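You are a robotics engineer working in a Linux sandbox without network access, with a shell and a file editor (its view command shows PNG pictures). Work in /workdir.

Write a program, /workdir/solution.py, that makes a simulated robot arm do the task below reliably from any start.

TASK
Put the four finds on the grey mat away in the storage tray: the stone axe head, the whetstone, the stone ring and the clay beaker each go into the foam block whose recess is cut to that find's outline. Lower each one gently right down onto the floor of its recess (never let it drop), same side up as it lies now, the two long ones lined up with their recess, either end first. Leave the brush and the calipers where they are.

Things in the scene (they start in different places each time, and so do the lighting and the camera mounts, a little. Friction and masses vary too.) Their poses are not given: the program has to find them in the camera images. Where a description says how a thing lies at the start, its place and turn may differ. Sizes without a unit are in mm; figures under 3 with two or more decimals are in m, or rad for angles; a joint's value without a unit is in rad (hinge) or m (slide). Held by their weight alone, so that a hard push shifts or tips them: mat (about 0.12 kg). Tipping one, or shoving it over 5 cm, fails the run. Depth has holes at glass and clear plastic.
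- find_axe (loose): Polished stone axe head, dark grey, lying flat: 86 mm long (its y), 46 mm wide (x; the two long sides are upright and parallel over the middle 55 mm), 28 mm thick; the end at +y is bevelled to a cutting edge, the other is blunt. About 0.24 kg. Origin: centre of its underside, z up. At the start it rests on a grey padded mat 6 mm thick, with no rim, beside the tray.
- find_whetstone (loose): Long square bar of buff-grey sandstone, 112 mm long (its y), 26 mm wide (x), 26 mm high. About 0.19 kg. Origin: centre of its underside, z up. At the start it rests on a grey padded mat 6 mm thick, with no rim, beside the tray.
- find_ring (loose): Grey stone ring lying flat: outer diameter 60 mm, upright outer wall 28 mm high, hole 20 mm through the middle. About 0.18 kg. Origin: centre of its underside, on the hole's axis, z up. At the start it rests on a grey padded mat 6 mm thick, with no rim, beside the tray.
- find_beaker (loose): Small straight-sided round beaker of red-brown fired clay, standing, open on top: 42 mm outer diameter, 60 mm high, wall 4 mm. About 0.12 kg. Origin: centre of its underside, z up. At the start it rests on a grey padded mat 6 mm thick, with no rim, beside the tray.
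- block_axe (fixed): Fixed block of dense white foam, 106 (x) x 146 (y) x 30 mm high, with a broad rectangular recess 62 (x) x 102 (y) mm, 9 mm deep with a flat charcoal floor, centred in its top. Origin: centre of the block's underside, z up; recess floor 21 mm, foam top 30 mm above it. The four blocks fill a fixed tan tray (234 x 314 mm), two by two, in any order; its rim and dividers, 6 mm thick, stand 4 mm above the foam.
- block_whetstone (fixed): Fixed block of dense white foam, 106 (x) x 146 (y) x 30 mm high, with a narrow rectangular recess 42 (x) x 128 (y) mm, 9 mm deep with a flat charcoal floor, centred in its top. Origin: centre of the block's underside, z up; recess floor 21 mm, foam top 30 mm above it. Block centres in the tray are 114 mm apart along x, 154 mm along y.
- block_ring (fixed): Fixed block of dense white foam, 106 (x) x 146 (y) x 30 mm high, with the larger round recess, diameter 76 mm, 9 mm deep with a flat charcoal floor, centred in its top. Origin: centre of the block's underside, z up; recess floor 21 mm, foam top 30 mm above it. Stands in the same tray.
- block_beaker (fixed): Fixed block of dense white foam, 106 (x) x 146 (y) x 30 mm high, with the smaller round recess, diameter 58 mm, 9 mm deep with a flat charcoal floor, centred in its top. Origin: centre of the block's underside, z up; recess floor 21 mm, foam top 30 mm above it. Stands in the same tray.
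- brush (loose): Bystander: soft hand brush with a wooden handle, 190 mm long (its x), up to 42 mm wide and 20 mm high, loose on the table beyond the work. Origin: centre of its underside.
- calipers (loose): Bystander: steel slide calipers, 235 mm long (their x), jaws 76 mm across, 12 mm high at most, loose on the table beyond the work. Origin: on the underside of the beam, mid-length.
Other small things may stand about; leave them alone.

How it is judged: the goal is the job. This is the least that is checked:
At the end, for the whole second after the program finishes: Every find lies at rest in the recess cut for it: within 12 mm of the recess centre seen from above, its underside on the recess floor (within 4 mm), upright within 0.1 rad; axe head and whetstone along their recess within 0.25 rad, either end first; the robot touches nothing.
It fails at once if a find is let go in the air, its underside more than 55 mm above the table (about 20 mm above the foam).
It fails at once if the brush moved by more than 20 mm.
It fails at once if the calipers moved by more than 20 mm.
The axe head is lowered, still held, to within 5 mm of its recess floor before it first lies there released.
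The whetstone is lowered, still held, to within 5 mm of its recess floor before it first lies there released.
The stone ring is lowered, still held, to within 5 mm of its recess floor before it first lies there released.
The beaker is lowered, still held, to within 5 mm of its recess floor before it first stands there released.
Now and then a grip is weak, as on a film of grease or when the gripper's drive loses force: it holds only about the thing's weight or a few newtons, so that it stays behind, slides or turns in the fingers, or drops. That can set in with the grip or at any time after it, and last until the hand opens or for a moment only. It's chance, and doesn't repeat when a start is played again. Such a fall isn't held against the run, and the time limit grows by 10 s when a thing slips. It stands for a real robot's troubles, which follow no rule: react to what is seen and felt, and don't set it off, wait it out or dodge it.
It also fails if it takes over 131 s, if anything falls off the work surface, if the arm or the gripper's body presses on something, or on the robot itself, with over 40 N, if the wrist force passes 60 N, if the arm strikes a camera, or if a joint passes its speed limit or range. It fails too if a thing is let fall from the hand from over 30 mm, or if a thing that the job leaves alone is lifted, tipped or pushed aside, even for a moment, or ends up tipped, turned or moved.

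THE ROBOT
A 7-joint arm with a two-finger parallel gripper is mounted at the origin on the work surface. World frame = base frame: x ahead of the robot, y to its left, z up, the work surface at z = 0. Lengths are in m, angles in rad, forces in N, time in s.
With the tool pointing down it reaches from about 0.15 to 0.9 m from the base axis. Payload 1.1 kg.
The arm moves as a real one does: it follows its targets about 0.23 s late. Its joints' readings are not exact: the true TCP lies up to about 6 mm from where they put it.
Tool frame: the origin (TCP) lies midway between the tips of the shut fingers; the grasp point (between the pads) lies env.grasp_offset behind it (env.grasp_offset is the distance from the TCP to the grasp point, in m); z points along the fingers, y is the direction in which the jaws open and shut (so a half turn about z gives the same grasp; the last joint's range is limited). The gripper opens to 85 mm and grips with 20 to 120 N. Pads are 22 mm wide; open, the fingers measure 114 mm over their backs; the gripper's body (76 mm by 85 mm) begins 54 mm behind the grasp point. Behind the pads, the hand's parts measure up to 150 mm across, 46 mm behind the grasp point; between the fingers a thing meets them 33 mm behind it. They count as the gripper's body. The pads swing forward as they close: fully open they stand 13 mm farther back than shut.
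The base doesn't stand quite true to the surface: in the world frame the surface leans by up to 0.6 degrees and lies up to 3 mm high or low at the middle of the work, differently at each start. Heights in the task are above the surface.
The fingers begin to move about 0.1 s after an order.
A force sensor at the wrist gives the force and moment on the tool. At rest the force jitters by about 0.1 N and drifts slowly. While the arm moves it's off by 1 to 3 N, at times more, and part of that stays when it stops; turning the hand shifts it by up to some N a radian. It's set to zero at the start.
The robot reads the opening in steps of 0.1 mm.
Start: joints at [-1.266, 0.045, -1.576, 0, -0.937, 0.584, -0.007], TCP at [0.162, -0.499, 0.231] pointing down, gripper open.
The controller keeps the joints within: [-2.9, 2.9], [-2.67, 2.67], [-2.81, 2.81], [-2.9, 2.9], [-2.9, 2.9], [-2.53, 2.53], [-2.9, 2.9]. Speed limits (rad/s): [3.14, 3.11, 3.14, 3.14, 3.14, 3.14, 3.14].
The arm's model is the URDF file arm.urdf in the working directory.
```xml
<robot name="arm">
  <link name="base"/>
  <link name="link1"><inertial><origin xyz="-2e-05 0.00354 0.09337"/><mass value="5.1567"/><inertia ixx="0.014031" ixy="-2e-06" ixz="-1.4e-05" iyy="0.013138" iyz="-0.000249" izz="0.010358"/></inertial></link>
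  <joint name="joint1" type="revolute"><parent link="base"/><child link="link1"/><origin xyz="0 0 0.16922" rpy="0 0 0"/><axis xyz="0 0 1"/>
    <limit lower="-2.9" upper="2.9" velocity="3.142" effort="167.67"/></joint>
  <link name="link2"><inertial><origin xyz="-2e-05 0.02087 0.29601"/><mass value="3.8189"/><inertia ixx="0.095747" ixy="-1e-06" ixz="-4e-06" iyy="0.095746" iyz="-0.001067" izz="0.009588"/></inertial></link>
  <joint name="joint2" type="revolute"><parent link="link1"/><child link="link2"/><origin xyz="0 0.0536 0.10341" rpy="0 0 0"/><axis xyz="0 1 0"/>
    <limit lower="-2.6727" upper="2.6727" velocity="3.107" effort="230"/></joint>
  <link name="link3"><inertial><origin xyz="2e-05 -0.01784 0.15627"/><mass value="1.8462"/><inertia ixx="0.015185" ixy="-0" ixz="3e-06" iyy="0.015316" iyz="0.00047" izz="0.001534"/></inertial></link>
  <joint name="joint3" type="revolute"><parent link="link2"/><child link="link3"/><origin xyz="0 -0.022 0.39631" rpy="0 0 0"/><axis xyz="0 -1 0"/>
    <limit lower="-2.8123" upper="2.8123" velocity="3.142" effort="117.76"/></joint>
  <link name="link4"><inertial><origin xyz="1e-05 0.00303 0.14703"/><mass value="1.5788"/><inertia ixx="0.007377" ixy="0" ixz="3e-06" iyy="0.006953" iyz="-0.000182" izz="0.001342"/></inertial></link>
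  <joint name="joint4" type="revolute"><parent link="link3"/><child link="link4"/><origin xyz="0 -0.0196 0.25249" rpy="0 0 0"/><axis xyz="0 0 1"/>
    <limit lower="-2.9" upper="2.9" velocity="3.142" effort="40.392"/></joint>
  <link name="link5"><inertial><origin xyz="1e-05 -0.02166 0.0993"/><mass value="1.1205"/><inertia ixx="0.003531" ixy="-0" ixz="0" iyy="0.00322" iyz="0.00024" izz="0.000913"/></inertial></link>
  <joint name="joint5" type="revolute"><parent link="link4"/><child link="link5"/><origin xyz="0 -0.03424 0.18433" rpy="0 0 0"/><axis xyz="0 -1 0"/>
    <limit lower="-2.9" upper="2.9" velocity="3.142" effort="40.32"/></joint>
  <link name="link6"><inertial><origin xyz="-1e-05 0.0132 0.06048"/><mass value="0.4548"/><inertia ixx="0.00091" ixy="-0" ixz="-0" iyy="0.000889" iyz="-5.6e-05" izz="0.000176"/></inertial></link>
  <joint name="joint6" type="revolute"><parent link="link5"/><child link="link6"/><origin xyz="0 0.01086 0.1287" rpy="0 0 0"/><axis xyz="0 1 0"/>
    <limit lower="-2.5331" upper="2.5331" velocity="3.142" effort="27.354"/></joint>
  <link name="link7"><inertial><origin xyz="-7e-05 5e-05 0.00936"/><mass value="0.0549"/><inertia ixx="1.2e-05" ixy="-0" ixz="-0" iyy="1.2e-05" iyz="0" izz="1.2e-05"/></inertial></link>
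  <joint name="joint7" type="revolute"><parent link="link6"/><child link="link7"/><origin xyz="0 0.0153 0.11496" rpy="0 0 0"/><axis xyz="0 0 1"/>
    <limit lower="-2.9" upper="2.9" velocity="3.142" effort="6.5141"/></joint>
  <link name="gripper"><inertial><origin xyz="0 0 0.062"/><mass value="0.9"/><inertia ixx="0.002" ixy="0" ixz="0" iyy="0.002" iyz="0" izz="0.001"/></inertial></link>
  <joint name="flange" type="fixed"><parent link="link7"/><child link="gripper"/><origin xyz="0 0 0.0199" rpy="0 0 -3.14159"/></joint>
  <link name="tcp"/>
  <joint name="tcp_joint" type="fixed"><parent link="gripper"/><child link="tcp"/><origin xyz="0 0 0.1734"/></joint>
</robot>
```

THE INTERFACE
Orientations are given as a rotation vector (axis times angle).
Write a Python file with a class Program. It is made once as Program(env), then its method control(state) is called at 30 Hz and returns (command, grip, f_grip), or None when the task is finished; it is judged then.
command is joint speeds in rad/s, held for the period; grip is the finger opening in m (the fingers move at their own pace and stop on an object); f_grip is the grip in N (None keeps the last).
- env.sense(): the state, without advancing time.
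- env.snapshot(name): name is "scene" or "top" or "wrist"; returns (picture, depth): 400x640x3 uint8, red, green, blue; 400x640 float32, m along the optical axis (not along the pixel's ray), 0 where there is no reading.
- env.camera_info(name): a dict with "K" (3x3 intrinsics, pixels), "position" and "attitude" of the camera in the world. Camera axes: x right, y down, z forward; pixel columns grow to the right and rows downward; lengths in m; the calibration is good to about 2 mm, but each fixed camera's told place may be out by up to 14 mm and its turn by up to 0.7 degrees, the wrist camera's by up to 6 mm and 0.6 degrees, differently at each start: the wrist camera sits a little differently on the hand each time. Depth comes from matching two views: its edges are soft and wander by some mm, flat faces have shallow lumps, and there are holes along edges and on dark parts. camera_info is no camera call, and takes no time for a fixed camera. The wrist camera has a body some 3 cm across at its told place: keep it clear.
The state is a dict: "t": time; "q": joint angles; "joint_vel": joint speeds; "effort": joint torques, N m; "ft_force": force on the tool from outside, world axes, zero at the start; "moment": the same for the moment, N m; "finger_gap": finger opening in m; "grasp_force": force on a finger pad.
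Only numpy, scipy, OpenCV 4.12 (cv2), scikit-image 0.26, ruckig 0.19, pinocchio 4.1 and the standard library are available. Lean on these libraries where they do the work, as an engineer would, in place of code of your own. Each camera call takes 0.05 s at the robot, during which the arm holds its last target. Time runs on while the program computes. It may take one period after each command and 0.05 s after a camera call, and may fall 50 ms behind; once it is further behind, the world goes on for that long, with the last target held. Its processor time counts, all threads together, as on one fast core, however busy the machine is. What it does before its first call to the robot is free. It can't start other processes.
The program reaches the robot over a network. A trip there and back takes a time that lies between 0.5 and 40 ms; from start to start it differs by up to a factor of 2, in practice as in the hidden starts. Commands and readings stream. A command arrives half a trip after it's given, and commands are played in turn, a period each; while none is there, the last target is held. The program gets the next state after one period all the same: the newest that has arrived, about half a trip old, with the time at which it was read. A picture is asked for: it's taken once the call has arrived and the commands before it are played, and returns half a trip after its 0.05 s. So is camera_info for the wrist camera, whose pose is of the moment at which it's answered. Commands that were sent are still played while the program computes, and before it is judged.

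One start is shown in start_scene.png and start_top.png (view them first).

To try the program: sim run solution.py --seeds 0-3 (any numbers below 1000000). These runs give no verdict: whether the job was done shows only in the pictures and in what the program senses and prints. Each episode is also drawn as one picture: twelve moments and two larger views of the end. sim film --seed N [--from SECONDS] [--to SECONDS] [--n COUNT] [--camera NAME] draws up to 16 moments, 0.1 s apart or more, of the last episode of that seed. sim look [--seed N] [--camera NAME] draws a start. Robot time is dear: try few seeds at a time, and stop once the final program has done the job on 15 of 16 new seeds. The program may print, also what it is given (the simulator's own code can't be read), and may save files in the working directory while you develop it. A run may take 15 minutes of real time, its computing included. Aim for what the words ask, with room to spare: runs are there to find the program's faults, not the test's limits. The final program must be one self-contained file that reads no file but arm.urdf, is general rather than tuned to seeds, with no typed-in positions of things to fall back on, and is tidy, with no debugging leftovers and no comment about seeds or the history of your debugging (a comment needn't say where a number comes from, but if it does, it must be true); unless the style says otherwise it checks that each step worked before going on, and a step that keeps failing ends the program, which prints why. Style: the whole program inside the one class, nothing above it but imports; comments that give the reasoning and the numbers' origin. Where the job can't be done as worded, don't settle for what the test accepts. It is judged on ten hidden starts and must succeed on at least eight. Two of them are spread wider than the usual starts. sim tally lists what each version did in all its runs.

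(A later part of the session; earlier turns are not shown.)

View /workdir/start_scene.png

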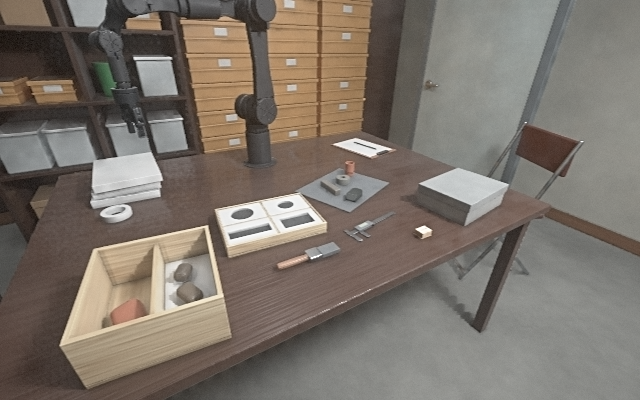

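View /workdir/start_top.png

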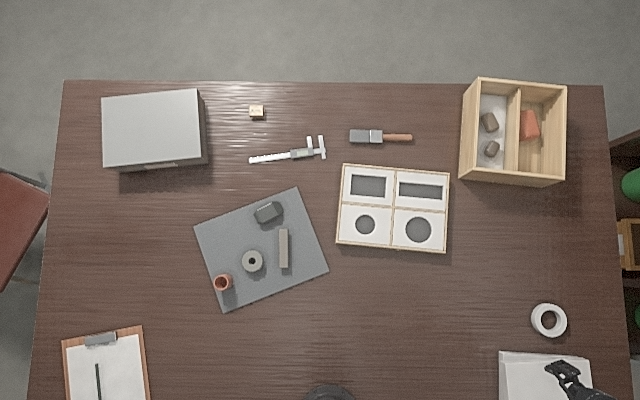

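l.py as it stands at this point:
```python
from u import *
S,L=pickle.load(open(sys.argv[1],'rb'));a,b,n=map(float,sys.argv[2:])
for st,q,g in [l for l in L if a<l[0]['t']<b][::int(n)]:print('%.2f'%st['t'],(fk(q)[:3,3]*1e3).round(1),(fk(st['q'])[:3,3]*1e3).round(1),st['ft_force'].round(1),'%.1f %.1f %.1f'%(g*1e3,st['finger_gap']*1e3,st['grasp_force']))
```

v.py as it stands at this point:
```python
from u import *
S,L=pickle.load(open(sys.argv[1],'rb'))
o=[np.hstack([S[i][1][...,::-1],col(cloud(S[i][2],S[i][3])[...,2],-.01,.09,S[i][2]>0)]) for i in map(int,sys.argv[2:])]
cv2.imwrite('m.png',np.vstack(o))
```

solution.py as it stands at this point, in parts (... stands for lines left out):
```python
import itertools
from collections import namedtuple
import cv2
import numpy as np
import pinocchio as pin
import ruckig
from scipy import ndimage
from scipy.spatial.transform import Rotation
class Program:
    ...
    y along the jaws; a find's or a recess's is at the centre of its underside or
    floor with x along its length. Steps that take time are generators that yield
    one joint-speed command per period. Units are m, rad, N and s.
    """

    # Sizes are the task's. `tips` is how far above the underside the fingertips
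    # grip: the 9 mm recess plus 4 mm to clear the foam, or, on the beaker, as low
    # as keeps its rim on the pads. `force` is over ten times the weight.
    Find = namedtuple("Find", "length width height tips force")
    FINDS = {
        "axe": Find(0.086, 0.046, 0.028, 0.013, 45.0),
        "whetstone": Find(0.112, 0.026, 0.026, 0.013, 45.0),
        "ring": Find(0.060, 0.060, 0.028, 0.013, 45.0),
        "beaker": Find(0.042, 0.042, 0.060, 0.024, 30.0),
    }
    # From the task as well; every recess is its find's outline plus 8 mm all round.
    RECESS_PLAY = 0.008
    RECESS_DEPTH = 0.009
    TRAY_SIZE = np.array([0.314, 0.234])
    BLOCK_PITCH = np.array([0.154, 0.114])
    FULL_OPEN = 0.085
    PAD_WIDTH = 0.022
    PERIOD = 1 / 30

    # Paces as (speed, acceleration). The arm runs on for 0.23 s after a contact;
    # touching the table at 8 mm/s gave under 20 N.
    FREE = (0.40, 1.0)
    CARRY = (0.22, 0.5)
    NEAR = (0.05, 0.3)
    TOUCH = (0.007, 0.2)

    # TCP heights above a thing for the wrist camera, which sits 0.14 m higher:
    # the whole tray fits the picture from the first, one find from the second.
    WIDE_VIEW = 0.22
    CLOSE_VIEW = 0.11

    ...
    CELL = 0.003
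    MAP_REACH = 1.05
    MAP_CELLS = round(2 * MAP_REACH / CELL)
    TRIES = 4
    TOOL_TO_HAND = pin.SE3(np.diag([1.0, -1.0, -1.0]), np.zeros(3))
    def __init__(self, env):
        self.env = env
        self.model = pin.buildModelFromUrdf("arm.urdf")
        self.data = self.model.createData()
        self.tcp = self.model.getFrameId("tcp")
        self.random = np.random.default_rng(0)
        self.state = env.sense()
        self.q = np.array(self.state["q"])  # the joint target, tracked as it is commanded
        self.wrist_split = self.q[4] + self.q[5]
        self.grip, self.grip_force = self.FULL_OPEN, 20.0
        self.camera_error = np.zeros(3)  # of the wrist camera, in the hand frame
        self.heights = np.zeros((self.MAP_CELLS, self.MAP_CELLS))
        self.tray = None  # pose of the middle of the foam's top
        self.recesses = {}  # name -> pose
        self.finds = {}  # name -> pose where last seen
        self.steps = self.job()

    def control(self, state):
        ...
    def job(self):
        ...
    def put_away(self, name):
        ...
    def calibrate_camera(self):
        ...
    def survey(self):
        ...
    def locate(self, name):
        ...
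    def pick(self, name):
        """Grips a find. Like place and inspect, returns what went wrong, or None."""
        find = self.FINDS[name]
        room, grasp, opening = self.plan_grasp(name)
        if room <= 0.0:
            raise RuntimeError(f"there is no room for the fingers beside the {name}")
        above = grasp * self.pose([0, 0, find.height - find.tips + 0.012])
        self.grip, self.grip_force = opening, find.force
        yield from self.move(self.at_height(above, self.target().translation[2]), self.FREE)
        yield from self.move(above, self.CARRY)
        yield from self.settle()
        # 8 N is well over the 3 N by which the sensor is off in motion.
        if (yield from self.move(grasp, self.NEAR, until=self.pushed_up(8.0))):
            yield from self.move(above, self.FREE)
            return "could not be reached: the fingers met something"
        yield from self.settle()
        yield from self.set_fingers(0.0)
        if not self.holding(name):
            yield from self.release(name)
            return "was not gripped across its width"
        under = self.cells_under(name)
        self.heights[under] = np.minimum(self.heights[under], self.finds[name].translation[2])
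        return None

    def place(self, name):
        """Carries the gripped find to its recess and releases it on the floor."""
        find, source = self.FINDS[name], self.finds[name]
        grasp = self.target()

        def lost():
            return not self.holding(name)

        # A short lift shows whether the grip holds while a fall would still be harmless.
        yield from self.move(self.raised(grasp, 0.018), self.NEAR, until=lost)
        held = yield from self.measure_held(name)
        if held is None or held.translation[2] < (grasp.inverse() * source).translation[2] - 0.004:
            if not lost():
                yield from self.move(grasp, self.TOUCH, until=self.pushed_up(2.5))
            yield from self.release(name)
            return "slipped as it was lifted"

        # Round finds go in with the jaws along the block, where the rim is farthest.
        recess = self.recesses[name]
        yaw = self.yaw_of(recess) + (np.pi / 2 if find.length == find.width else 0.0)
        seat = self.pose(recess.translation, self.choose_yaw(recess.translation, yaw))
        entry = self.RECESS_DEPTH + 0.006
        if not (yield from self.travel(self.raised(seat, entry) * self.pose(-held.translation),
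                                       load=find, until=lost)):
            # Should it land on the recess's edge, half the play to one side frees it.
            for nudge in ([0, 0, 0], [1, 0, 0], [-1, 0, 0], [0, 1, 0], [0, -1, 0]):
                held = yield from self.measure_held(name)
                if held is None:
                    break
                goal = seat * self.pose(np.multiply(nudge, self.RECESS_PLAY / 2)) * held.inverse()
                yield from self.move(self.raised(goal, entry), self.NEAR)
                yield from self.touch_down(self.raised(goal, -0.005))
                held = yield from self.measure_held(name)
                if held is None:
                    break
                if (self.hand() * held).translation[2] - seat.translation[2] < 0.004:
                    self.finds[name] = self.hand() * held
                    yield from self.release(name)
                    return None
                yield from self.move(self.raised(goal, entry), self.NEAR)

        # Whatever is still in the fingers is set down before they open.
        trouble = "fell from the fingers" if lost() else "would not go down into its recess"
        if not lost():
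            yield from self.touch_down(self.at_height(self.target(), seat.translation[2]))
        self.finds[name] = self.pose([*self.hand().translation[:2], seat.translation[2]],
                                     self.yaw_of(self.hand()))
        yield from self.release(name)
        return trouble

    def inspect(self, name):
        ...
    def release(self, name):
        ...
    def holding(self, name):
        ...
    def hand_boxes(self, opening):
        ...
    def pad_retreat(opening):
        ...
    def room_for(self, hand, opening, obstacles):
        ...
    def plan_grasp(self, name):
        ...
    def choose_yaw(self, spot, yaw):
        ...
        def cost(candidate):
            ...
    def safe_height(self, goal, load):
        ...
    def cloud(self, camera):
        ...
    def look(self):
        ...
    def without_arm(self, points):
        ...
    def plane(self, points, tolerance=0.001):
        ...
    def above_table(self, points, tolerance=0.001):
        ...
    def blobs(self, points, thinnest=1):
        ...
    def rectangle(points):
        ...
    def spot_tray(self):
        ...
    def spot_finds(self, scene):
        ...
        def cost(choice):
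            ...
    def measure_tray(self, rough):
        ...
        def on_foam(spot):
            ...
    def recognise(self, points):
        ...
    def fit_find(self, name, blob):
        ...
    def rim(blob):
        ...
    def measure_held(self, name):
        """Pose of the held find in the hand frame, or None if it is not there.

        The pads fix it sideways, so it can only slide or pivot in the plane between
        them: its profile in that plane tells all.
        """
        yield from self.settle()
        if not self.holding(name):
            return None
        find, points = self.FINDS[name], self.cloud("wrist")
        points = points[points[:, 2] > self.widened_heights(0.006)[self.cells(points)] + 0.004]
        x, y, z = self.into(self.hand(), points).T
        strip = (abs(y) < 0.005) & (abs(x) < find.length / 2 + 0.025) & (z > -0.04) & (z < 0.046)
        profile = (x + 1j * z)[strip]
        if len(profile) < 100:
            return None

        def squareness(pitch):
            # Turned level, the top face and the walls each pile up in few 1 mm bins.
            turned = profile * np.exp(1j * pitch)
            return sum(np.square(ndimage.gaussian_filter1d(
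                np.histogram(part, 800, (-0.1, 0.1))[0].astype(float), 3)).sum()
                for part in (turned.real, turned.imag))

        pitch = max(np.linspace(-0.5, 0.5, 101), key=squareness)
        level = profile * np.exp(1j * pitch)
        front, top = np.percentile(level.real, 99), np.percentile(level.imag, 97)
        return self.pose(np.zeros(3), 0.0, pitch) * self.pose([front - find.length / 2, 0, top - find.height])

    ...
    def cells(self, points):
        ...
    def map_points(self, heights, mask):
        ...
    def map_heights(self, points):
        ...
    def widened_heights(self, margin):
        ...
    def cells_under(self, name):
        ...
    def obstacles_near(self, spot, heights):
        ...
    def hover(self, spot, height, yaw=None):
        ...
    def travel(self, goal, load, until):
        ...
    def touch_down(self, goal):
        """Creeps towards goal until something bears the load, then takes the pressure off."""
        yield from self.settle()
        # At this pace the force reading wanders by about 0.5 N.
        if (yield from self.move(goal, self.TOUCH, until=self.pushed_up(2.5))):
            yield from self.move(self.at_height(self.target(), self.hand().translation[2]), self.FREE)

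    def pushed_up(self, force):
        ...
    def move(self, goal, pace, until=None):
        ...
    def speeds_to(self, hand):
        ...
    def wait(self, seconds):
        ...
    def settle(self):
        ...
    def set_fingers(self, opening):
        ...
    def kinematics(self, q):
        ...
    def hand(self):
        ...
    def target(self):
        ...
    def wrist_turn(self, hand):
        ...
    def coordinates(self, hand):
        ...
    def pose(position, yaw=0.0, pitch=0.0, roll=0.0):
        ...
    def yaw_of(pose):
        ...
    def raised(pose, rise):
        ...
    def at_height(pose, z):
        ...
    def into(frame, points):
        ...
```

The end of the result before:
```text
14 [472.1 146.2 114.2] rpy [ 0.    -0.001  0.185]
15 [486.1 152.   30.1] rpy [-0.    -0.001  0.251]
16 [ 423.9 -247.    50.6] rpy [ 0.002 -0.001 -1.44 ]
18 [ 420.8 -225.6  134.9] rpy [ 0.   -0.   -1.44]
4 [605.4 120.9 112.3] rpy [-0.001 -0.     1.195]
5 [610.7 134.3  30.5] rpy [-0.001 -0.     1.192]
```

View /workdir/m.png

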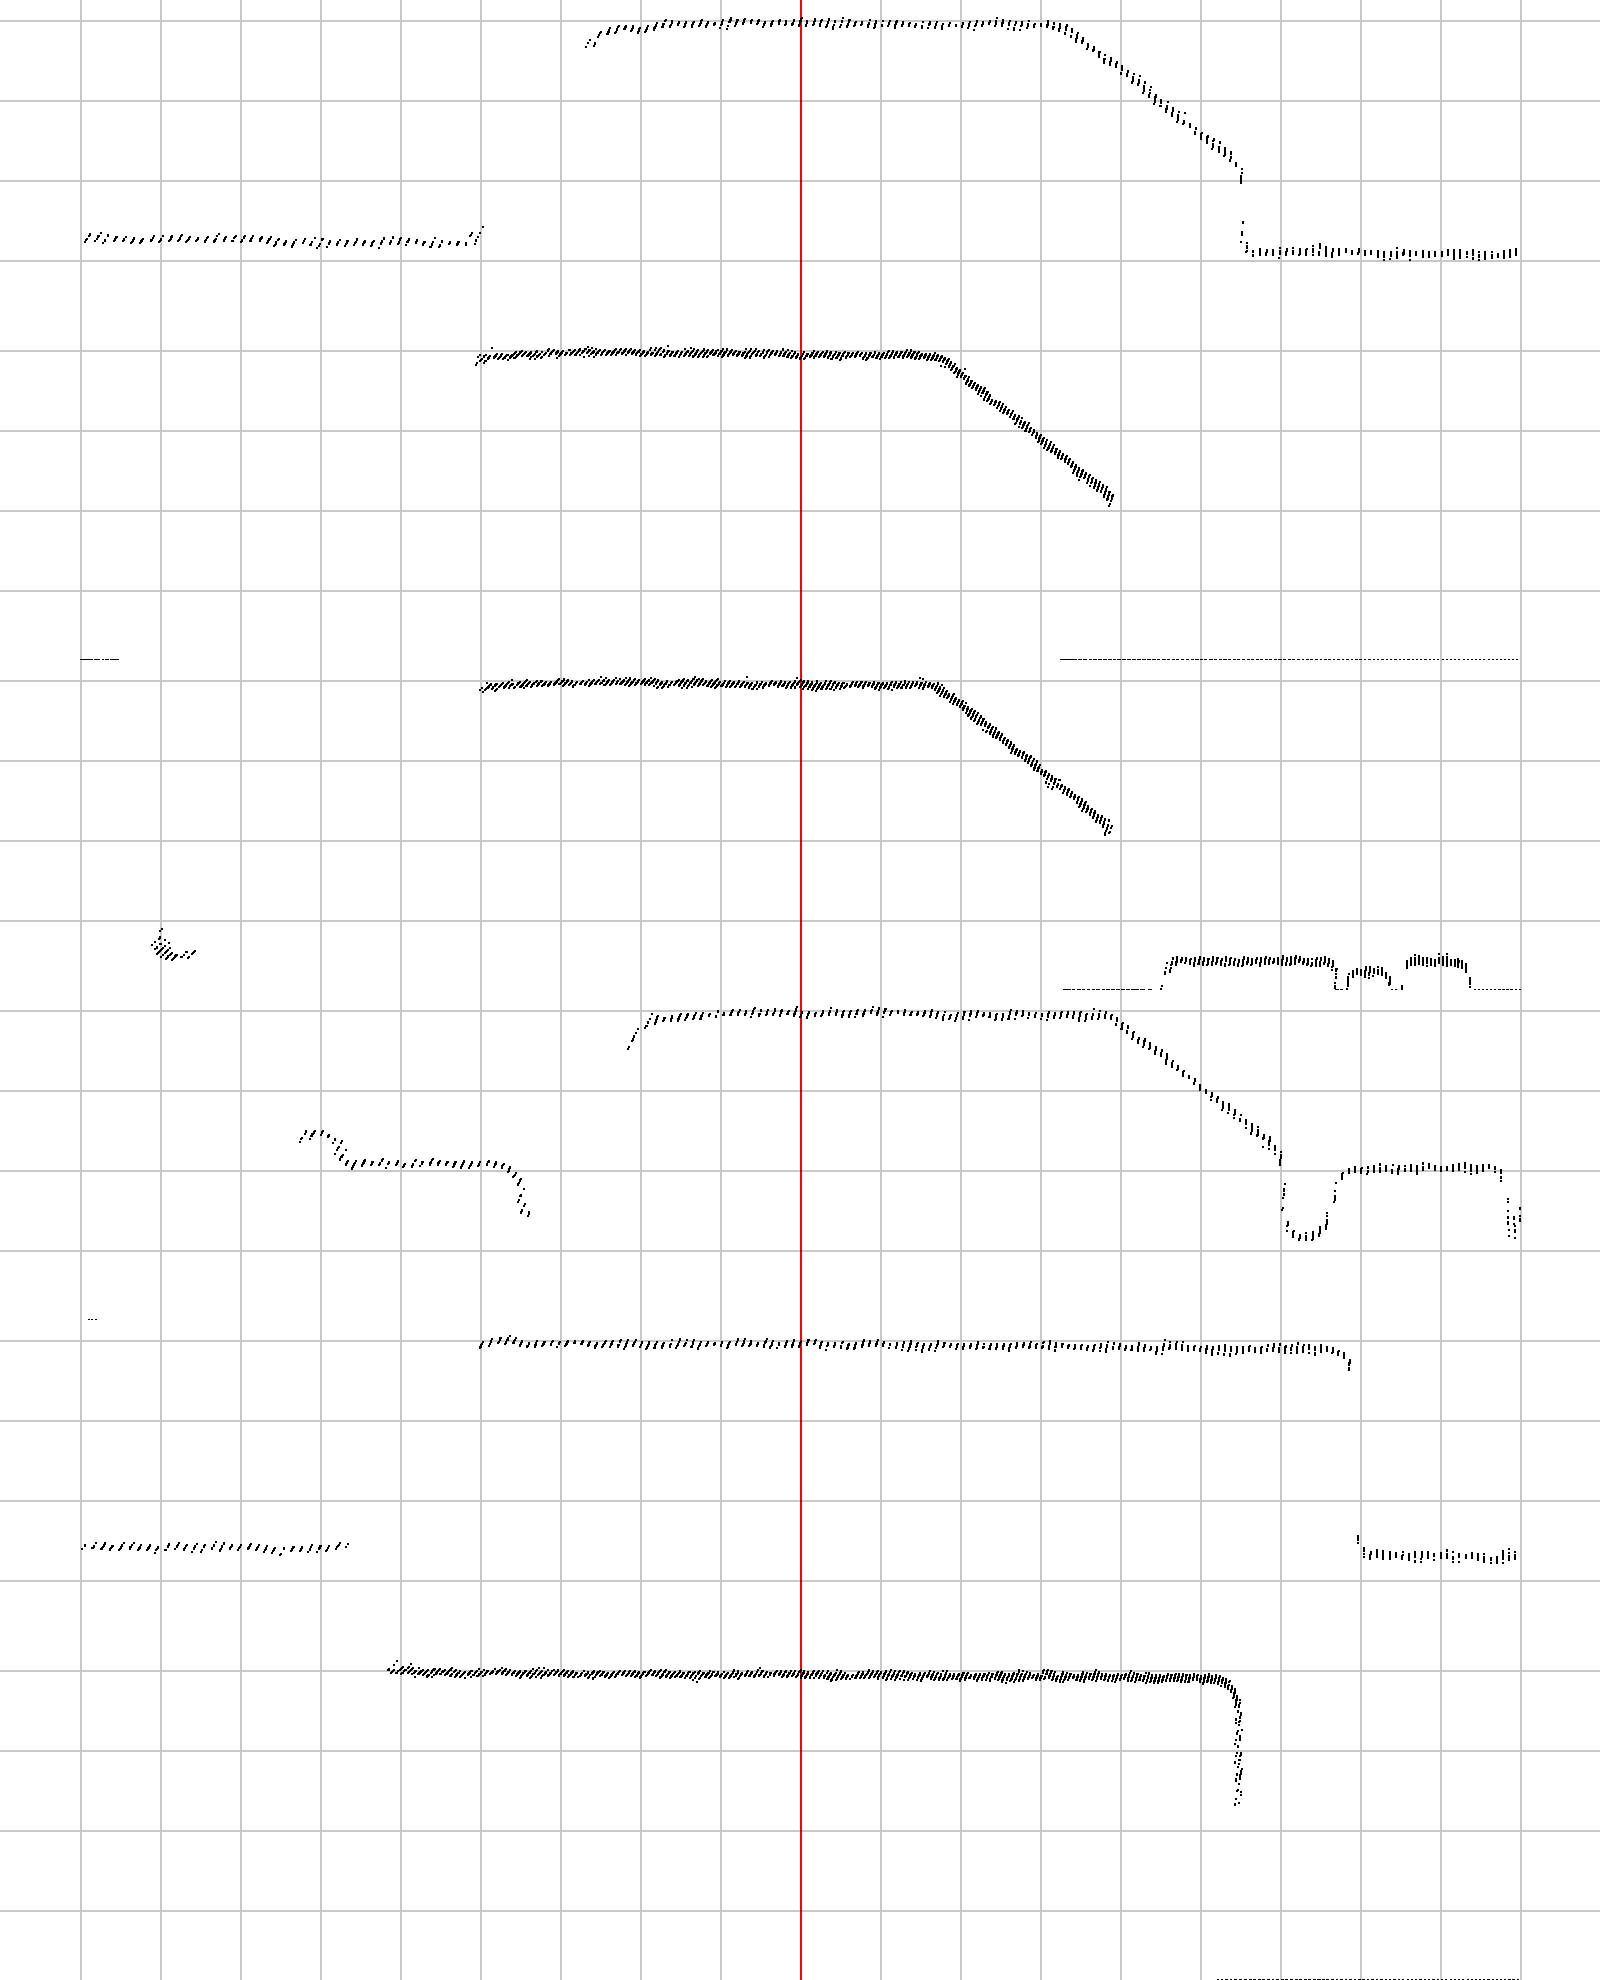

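```bash
cd /workdir; cat > ed.py <<'E'
def edit(*pairs):
    s=open('solution.py').read()
    for a,b in zip(pairs[::2],pairs[1::2]):
        assert s.count(a)==1,(s.count(a),a);s=s.replace(a,b)
    open('solution.py','w').write(s)
E
python - <<'E'
from ed import edit
edit(''' `force` is over ten times the weight.
    Find = namedtuple("Find", "length width height tips force")''','''
    Find = namedtuple("Find", "length width height tips")''',
'0.046, 0.028, 0.013, 45.0','0.046, 0.028, 0.013','0.026, 0.013, 45.0','0.026, 0.013','0.060, 0.028, 0.013, 45.0','0.060, 0.028, 0.013','0.024, 30.0','0.024',
'''    PERIOD = 1 / 30
''','''    PERIOD = 1 / 30

    # The pads swing forward as they tighten and would press a find into the mat, so
    # they shut with the least force and tighten in the air, to over 15 times the weight.
    LIGHT_GRIP = 20.0
    FIRM_GRIP = 40.0
''',
'''    TOUCH = (0.007, 0.2)''','''    ENTER = (0.012, 0.2)
    TOUCH = (0.004, 0.2)''',
'self.FULL_OPEN, 20.0','self.FULL_OPEN, self.LIGHT_GRIP','opening, find.force','opening, self.LIGHT_GRIP',
'''until=lost)
        held = yield''','''until=lost)
        self.grip_force = self.FIRM_GRIP
        held = yield''',
'yield from self.move(grasp, self.TOUCH, until=self.pushed_up(2.5))','yield from self.touch_down(grasp)',
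'self.touch_down(self.raised(goal, -0.005))','self.touch_down(goal)',
'''        """Creeps towards goal until something bears the load, then takes the pressure off."""
        yield from self.settle()
        # At this pace the force reading wanders by about 0.5 N.
        if (yield from self.move(goal, self.TOUCH, until=self.pushed_up(2.5))):
            yield from self.move(self.at_height(self.target(), self.hand().translation[2]), self.FREE)
''','''        """Lowers until something bears the load, as is expected at goal, then eases off."""
        yield from self.settle()
        borne = self.pushed_up(2.0)  # at these paces the reading wanders by about 0.5 N
        for rise, pace in ((0.002, self.ENTER), (-0.005, self.TOUCH)):
            if (yield from self.move(self.raised(goal, rise), pace, until=borne)):
                yield from self.move(self.at_height(self.target(), self.hand().translation[2]), self.FREE)
                return
''',
'''        front, top = np.percentile(level.real, 99), np.percentile(level.imag, 97)
''','''        # Dropping the smeared points takes about 1.5 mm off the front end.
        front, top = np.percentile(level.real, 99) + 0.0015, np.percentile(level.imag, 97)
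''')
E
cat solution.py hooks.py > dev.py; sim run dev.py --seeds 2-7
```

```text
seed 2: ran (83.05 s, 1.48 s of it while the program computed)
  peaks (forces smoothed over 0.04 s; joint_speed as a share of its limit): {'wrist_N': 33.81, 'joint_speed': 0.38}
  printed:
    12.8 #5   held [ 0.6  0.  -9.5] rpy [0.   0.02 0.  ] gap 44.8 F 48.5 up -8.0
    18.0 #6   held [  0.7   0.  -10.1] rpy [0.   0.02 0.  ] gap 44.8 F 48.5 up 15.8
    21.2 #7   held [ 0.6  0.  -9.8] rpy [0.   0.03 0.  ] gap 44.8 F 49.4 up 1.1
    23.4 #8 INSP axe [ 3.1 -1.1  0.3] rpy [ 0.     0.    -0.006]
    30.6 #10   held [ -0.9   0.  -12. ] rpy [0.   0.01 0.  ] gap 24.8 F 46.4 up -7.4
    35.2 #11   held [ -1.1   0.  -12.4] rpy [0.   0.01 0.  ] gap 24.8 F 46.4 up 16.5
    38.7 #12   held [ -1.    0.  -12.3] rpy [0.   0.02 0.  ] gap 24.8 F 47.2 up -0.0
    41.0 #13 INSP whetstone [ 1.7 -1.  -0.5] rpy [ 0.     0.    -0.007]
    47.7 #15   held [  1.   0. -21.] rpy [0.   0.01 0.  ] gap 56.1 F 42.7 up -19.8
    The ring slipped as it was lifted.
    55.7 #17   held [ 1.6  0.  -7.5] rpy [0.   0.01 0.  ] gap 58.0 F 44.5 up -5.7
    59.5 #18   held [ 1.5  0.  -7.9] rpy [0.   0.01 0.  ] gap 58.0 F 44.5 up 15.7
    62.8 #19   held [ 1.6  0.  -7.6] rpy [0.   0.01 0.  ] gap 58.0 F 45.6 up 0.8
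    65.1 #20 INSP ring [-0.5 -0.7  0.5] rpy [ 0.    -0.     1.521]
    71.8 #22   held [ -1.7   0.  -22.6] rpy [-0.   -0.01  0.  ] gap 40.3 F 45.7 up -7.8
    75.5 #23   held [ -1.8   0.  -23.1] rpy [-0.   -0.01  0.  ] gap 40.3 F 45.9 up 15.7
    79.2 #24   held [ -1.9   0.  -22.6] rpy [-0.   -0.01  0.  ] gap 40.3 F 46.9 up -0.7
    81.4 #25 INSP beaker [-0.7 -0.1 -0.4] rpy [ 0.    -0.     1.292]
    All four finds are in their recesses.
    /workdir/d/r_436110.pkl [-0.0036 -0.0006 -0.001 ]
seed 3: ran (71.19 s, 1.48 s of it while the program computed)
  peaks (forces smoothed over 0.04 s; joint_speed as a share of its limit): {'wrist_N': 13.31, 'joint_speed': 0.44}
  printed:
    12.0 #5   held [-2.1  0.  -9.6] rpy [ 0. -0.  0.] gap 44.8 F 48.3 up -1.8
    16.0 #6   held [ -1.6   0.  -10. ] rpy [ 0. -0.  0.] gap 44.8 F 48.3 up 15.7
    18.8 #7   held [-1.8  0.  -9.8] rpy [ 0. -0.  0.] gap 44.8 F 49.5 up 0.6
    21.1 #8 INSP axe [-0.4 -1.1  0.1] rpy [ 0.     0.    -0.013]
    27.6 #10   held [ -0.1   0.  -12.1] rpy [ 0. -0.  0.] gap 24.8 F 46.2 up -2.1
    31.4 #11   held [ -0.2   0.  -12.5] rpy [ 0. -0.  0.] gap 24.8 F 46.3 up 15.8
    34.2 #12   held [ -0.1   0.  -12.3] rpy [ 0. -0.  0.] gap 24.8 F 47.4 up 0.6
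    36.4 #13 INSP whetstone [-2.4 -0.5  0.1] rpy [ 0.     0.    -0.002]
    43.7 #15   held [  1.4   0.  -21.7] rpy [0.   0.01 0.  ] gap 41.5 F 41.1 up -3.0
    47.6 #16   held [  1.5   0.  -22.2] rpy [0.   0.01 0.  ] gap 41.5 F 41.1 up 15.6
    51.0 #17   held [  1.3   0.  -21.8] rpy [0.   0.01 0.  ] gap 41.5 F 42.0 up 0.3
    53.3 #18 INSP beaker [-0.3  0.4  0.3] rpy [ 0.     0.    -1.461]
    59.9 #20   held [ 0.1  0.  -7.4] rpy [-0.   -0.01  0.  ] gap 58.7 F 43.2 up -3.5
    63.8 #21   held [ 0.1  0.  -7.8] rpy [-0.   -0.01  0.  ] gap 58.7 F 43.3 up 15.7
    67.3 #22   held [ 0.1  0.  -7.6] rpy [-0.   -0.02  0.  ] gap 58.7 F 44.0 up 0.1
    69.6 #23 INSP ring [ 0.1 -0.5 -0.1] rpy [ 0.     0.    -1.236]
    All four finds are in their recesses.
    /workdir/d/r_438456.pkl [0.0013 0.     0.002 ]
seed 4: ran (70.97 s, 1.3 s of it while the program computed)
  peaks (forces smoothed over 0.04 s; joint_speed as a share of its limit): {'wrist_N': 11.03, 'joint_speed': 0.4}
  printed:
    12.3 #5   held [-0.8  0.  -6.4] rpy [0.   0.01 0.  ] gap 58.0 F 45.1 up -4.0
    16.9 #6   held [-0.7  0.  -6.9] rpy [0.   0.01 0.  ] gap 58.0 F 45.2 up 16.1
    20.2 #7   held [-1.1  0.  -6.7] rpy [0.   0.02 0.  ] gap 58.0 F 45.9 up 1.1
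    22.4 #8 INSP ring [ 1.1 -0.6  0.3] rpy [ 0.   -0.    1.55]
    29.1 #10   held [-2.3  0.  -9.1] rpy [0.   0.01 0.  ] gap 44.8 F 48.6 up -2.1
    33.1 #11   held [-2.7  0.  -9.6] rpy [0.   0.01 0.  ] gap 44.8 F 48.7 up 15.8
    36.4 #12   held [-2.3  0.  -9.3] rpy [0.   0.01 0.  ] gap 44.8 F 49.4 up 1.0
    38.6 #13 INSP axe [ 1.9 -1.3  0.2] rpy [ 0.     0.    -0.001]
    45.4 #15   held [ -0.4   0.  -21.2] rpy [ 0. -0.  0.] gap 40.4 F 45.3 up -4.5
    48.5 #16   held [ -0.8   0.  -21.6] rpy [0.   0.01 0.  ] gap 40.4 F 45.4 up 15.8
    51.5 #17   held [ -0.6   0.  -21.3] rpy [0.   0.01 0.  ] gap 40.4 F 46.2 up 2.0
    53.8 #18 INSP beaker [ 1.1 -0.7  1.5] rpy [ 0.     0.    -1.311]
    60.3 #20   held [ -0.    0.  -11.5] rpy [0.   0.01 0.  ] gap 24.8 F 46.4 up -1.6
    64.2 #21   held [  0.1   0.  -12. ] rpy [0.   0.01 0.  ] gap 24.8 F 46.5 up 15.8
    67.2 #22   held [ -0.1   0.  -11.7] rpy [0.   0.02 0.  ] gap 24.8 F 47.3 up 2.2
    69.4 #23 INSP whetstone [-1.6 -1.6  1.2] rpy [ 0.    -0.     0.004]
    All four finds are in their recesses.
    /workdir/d/r_429435.pkl [ 0.0013  0.0002 -0.0057]
seed 5: ran (72.54 s, 1.33 s of it while the program computed)
  peaks (forces smoothed over 0.04 s; joint_speed as a share of its limit): {'wrist_N': 14.68, 'joint_speed': 0.51}
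  printed:
    11.5 #5   held [ -1.1   0.  -12.3] rpy [ 0. -0.  0.] gap 24.7 F 46.3 up 0.9
    16.3 #6   held [ -1.1   0.  -12.8] rpy [ 0. -0.  0.] gap 24.7 F 46.4 up 16.1
    19.4 #7   held [ -1.4   0.  -12.5] rpy [0.   0.01 0.  ] gap 24.7 F 47.2 up -0.6
    21.6 #8 INSP whetstone [-0.2 -1.7 -0.6] rpy [ 0.     0.    -0.001]
    28.7 #10   held [ 0.1  0.  -7.4] rpy [0.   0.01 0.  ] gap 59.0 F 43.2 up 0.5
    33.9 #11   held [ 0.2  0.  -8. ] rpy [0.   0.01 0.  ] gap 59.0 F 43.2 up 15.8
    37.4 #12   held [ 0.1  0.  -7.6] rpy [0.   0.02 0.  ] gap 59.0 F 44.0 up 0.0
    39.7 #13 INSP ring [-1.1 -0.8  0.1] rpy [ 0.     0.    -0.813]
    46.7 #15   held [ 1.5  0.  -9.7] rpy [0.   0.02 0.  ] gap 44.8 F 48.1 up -1.3
    50.5 #16   held [  1.6   0.  -10.1] rpy [0.   0.02 0.  ] gap 44.8 F 48.2 up 15.9
    53.9 #17   held [ 1.5  0.  -9.9] rpy [0.   0.03 0.  ] gap 44.8 F 48.9 up 0.3
    56.1 #18 INSP axe [ 1.7 -2.  -0.4] rpy [ 0.     0.    -0.015]
    62.7 #20   held [  0.6   0.  -21.8] rpy [ 0. -0.  0.] gap 41.6 F 41.0 up -2.0
    65.8 #21   held [  0.4   0.  -22.3] rpy [ 0. -0.  0.] gap 41.6 F 41.0 up 15.8
    68.7 #22   held [  0.5   0.  -22.1] rpy [ 0. -0.  0.] gap 41.6 F 41.8 up 0.0
    70.9 #23 INSP beaker [-0.7 -0.2  0.4] rpy [ 0.    -0.     1.161]
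    All four finds are in their recesses.
    /workdir/d/r_434095.pkl [ 0.0051 -0.0013 -0.0029]
seed 6: ran (73.0 s, 1.32 s of it while the program computed)
  peaks (forces smoothed over 0.04 s; joint_speed as a share of its limit): {'wrist_N': 13.74, 'joint_speed': 0.38}
  printed:
    12.4 #5   held [ -0.5   0.  -12.1] rpy [0.   0.01 0.  ] gap 24.8 F 46.4 up -4.6
    17.0 #6   held [ -0.5   0.  -12.5] rpy [0.   0.01 0.  ] gap 24.8 F 46.4 up 15.7
    20.6 #7   held [ -0.6   0.  -12.2] rpy [0.   0.02 0.  ] gap 24.8 F 47.6 up -0.1
    22.8 #8 INSP whetstone [-0.2 -0.9 -0.4] rpy [ 0.    -0.     0.005]
    29.4 #10   held [-0.1  0.  -7.3] rpy [0.   0.01 0.  ] gap 58.5 F 43.1 up -4.5
    33.3 #11   held [-0.2  0.  -7.8] rpy [0.   0.01 0.  ] gap 58.5 F 43.1 up 15.7
    37.0 #12   held [-0.3  0.  -7.5] rpy [0.   0.02 0.  ] gap 58.5 F 43.7 up -0.4
    39.1 #13 INSP ring [ 1.9 -0.9 -0.5] rpy [ 0.     0.    -1.325]
    46.0 #15   held [ 0.9  0.  -9.7] rpy [0.   0.02 0.  ] gap 44.8 F 48.4 up -5.9
    49.8 #16   held [  1.    0.  -10.2] rpy [0.   0.02 0.  ] gap 44.8 F 48.4 up 15.7
    53.0 #17   held [ 0.8  0.  -9.9] rpy [0.   0.03 0.  ] gap 44.8 F 49.3 up 1.2
    55.2 #18 INSP axe [ 3.2 -2.4  0.5] rpy [ 0.    -0.     0.007]
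    62.1 #20   held [  1.7   0.  -21.7] rpy [ 0. -0.  0.] gap 40.9 F 42.7 up -3.9
    66.2 #21   held [  1.6   0.  -22.2] rpy [ 0. -0.  0.] gap 40.9 F 42.7 up 15.8
    69.1 #22   held [  1.6   0.  -21.9] rpy [ 0. -0.  0.] gap 40.9 F 43.4 up 0.2
    71.4 #23 INSP beaker [ 0.9 -1.3  0.3] rpy [ 0.    -0.     0.784]
    All four finds are in their recesses.
    /workdir/d/r_465942.pkl [ 0.0008 -0.002   0.004 ]
seed 7: ran (72.02 s, 1.32 s of it while the program computed)
  peaks (forces smoothed over 0.04 s; joint_speed as a share of its limit): {'wrist_N': 15.53, 'joint_speed': 0.39}
  printed:
    11.8 #5   held [-2.9  0.  -9.4] rpy [0.   0.01 0.  ] gap 44.8 F 48.0 up 0.8
    16.2 #6   held [-2.7  0.  -9.9] rpy [0.   0.01 0.  ] gap 44.8 F 48.1 up 15.8
    19.8 #7   held [-2.9  0.  -9.6] rpy [0.   0.02 0.  ] gap 44.8 F 49.0 up 0.4
    22.0 #8 INSP axe [-2.1 -1.2 -0.2] rpy [ 0.    -0.     0.009]
    28.6 #10   held [  2.3   0.  -11.8] rpy [0.   0.02 0.  ] gap 24.8 F 46.3 up -0.4
    32.4 #11   held [  2.3   0.  -12.4] rpy [0.   0.02 0.  ] gap 24.8 F 46.4 up 15.6
    35.7 #12   held [  2.1   0.  -12.2] rpy [0.   0.03 0.  ] gap 24.8 F 47.1 up 0.5
    37.9 #13 INSP whetstone [ 0.7 -1.4 -0.1] rpy [ 0.   -0.    0.01]
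    44.9 #15   held [ 0.4  0.  -7.2] rpy [0.   0.01 0.  ] gap 59.1 F 43.2 up -0.7
    48.2 #16   held [ 0.3  0.  -7.8] rpy [0.   0.01 0.  ] gap 59.1 F 43.2 up 15.8
    51.6 #17   held [ 0.5  0.  -7.4] rpy [0.   0.01 0.  ] gap 59.1 F 43.9 up 0.9
    53.8 #18 INSP ring [-1.  -0.3  0.8] rpy [ 0.   -0.    1.57]
    60.8 #20   held [  0.1   0.  -21.8] rpy [-0.   -0.01  0.  ] gap 41.6 F 40.9 up -0.5
    64.8 #21   held [  0.1   0.  -22.3] rpy [-0.   -0.01  0.  ] gap 41.6 F 40.9 up 15.6
    68.2 #22   held [ -0.4   0.  -22. ] rpy [ 0. -0.  0.] gap 41.6 F 41.8 up 0.4
    70.4 #23 INSP beaker [-0.3  0.6  0.6] rpy [ 0.     0.    -1.296]
    All four finds are in their recesses.
    /workdir/d/r_409077.pkl [0.0007 0.0018 0.0011]
seed 2 drawn, picture: /workdir/pics/film_10_2.png
seed 3 drawn, picture: /workdir/pics/film_10_3.png
seed 4 drawn, picture: /workdir/pics/film_10_4.png
seed 5 drawn, picture: /workdir/pics/film_10_5.png
seed 6 drawn, picture: /workdir/pics/film_10_6.png
seed 7 drawn, picture: /workdir/pics/film_10_7.png
6 run
```

```bash
cd /workdir; python l.py d/r_436110.pkl 46.2 50.5 4; python v.py d/r_436110.pkl 15 16 8; sim tally
```

View /workdir/m.png

```text
46.22 [ 511.6 -120.5    6.7] [ 512.1 -120.7    8.4] [-0.1 -0.4 -0.2] 80.0 80.0 0.0
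46.35 [ 511.6 -120.5    6.7] [ 512.4 -120.8    7.8] [-0.1 -0.4 -0.3] 0.0 80.0 0.0
46.48 [ 511.6 -120.5    6.7] [ 512.4 -120.8    7.6] [-0.1 -0.2 -0.2] 0.0 79.4 0.0
46.62 [ 511.6 -120.5    6.7] [ 512.3 -120.7    7.5] [-3.6  1.2  1.4] 0.0 61.5 0.6
46.75 [ 511.6 -120.5    6.7] [ 512.6 -120.8    7.6] [-1.8 -0.1 13.7] 0.0 59.3 20.1
46.88 [ 511.6 -120.5    8.9] [ 512.5 -120.8    7.3] [-0.2 -0.5 -1.2] 0.0 58.1 11.1
47.02 [ 511.6 -120.5   15. ] [ 512.5 -120.8    7.3] [ 0.  -0.6 -1.1] 0.0 58.3 8.5
47.15 [ 511.6 -120.5   21.5] [ 512.4 -120.8    7.6] [ 0.4 -0.5 -1.8] 0.0 58.3 8.4
47.28 [ 511.6 -120.5   24.6] [ 509.6 -120.1   11.7] [-0.1 -0.5 -1.5] 0.0 58.3 7.3
47.42 [ 511.6 -120.5   24.7] [ 510.8 -120.4   19. ] [-0.5 -0.8 -0.3] 0.0 58.3 5.5
47.55 [ 511.6 -120.5   24.7] [ 512.2 -120.7   23.3] [-0.4 -0.5 -1.6] 0.0 56.1 42.7
47.68 [ 511.6 -120.5   24.7] [ 512.  -120.7   24.3] [-0.4 -0.3 -1.9] 0.0 56.1 42.7
47.92 [ 511.6 -120.5   24.4] [ 512.1 -120.7   25. ] [-0.2 -0.  -1.7] 0.0 56.1 42.7
48.05 [ 511.6 -120.5   22.8] [ 512.2 -120.7   25.1] [-0.1 -0.  -1.8] 0.0 56.1 42.7
48.18 [ 511.6 -120.5   21.2] [ 512.2 -120.7   25.1] [ 0.2 -0.3 -1.7] 0.0 56.1 42.7
48.32 [ 511.6 -120.5   19.6] [ 512.2 -120.7   25.1] [-0.1 -0.1 -2. ] 0.0 56.1 42.7
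48.45 [ 511.6 -120.5   18. ] [ 512.5 -120.8   24.9] [-0.3 -0.1 -1.5] 0.0 56.1 42.7
48.58 [ 511.6 -120.5   16.4] [ 513.8 -121.1   23. ] [ 0.1 -0.6 -1.7] 0.0 56.1 42.7
48.72 [ 511.6 -120.5   15.2] [ 514.1 -121.2   21.8] [-3.   0.9 19.3] 0.0 56.1 45.6
48.85 [ 511.6 -120.5   15.6] [ 514.2 -121.2   21.6] [-6.1  1.7 29.2] 0.0 56.1 47.0
48.98 [ 511.6 -120.5   20.9] [ 514.2 -121.2   21.6] [-7.1  2.  32.9] 0.0 56.1 47.6
49.12 [ 511.6 -120.5   21.7] [ 514.2 -121.2   21.6] [-7.1  2.  32.9] 74.0 56.1 47.6
49.25 [ 511.6 -120.5   21.7] [ 514.2 -121.2   21.6] [-0.1 -0.7 10.6] 74.0 56.6 30.4
49.38 [ 511.6 -120.5   21.7] [ 514.  -121.2   21.4] [-0.7 -0.5 -0.8] 74.0 73.6 0.0
49.52 [ 511.6 -120.5   21.7] [ 514.  -121.2   21.4] [ 0.2 -0.6 -0.2] 74.0 74.0 0.0
49.65 [ 511.6 -120.5   25.3] [ 513.3 -121.    21.3] [-0.1  0.1 -0.2] 74.0 74.0 0.0
49.78 [ 511.6 -120.5   36.5] [ 512.8 -120.9   22.3] [-0.4 -0.2 -0.6] 74.0 74.0 0.0
49.92 [ 511.6 -120.5   46.9] [ 510.4 -120.3   26.3] [ 0.1 -0.2 -0.6] 74.0 74.0 0.0
50.05 [ 511.6 -120.5   49.7] [ 509.6 -120.1   35.3] [ 0.  -1.6 -1.6] 74.0 74.0 0.0
50.18 [ 511.9 -120.2   51.3] [ 511.9 -120.7   44.9] [ 0.2 -1.   0.1] 85.0 74.0 0.0
50.32 [ 514.4 -117.3   66.8] [ 512.1 -120.7   48.8] [-0.3 -0.1  0.3] 85.0 82.8 0.0
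50.45 [ 518.6 -112.4   92.7] [ 511.7 -120.5   54.2] [ 0.3 -0.2 -1. ] 85.0 85.0 0.0
version 1, probe.py: 1 runs, on seeds 3; peak wrist force 0 N, highest fall 0 mm, largest shift of a thing to be left alone 0 mm
version 2, probe2.py: 2 runs, on seeds 1-2; peak wrist force 19 N, highest fall 0 mm, largest shift of a thing to be left alone 0 mm
version 3, dev.py: 1 runs, on seeds 1; peak wrist force 27 N, highest fall 0 mm, largest shift of a thing to be left alone 0 mm
version 4, dev.py: 6 runs, on seeds 2-7; peak wrist force 34 N, highest fall 0 mm, largest shift of a thing to be left alone 0 mm
The program as it stands hasn't run.
```

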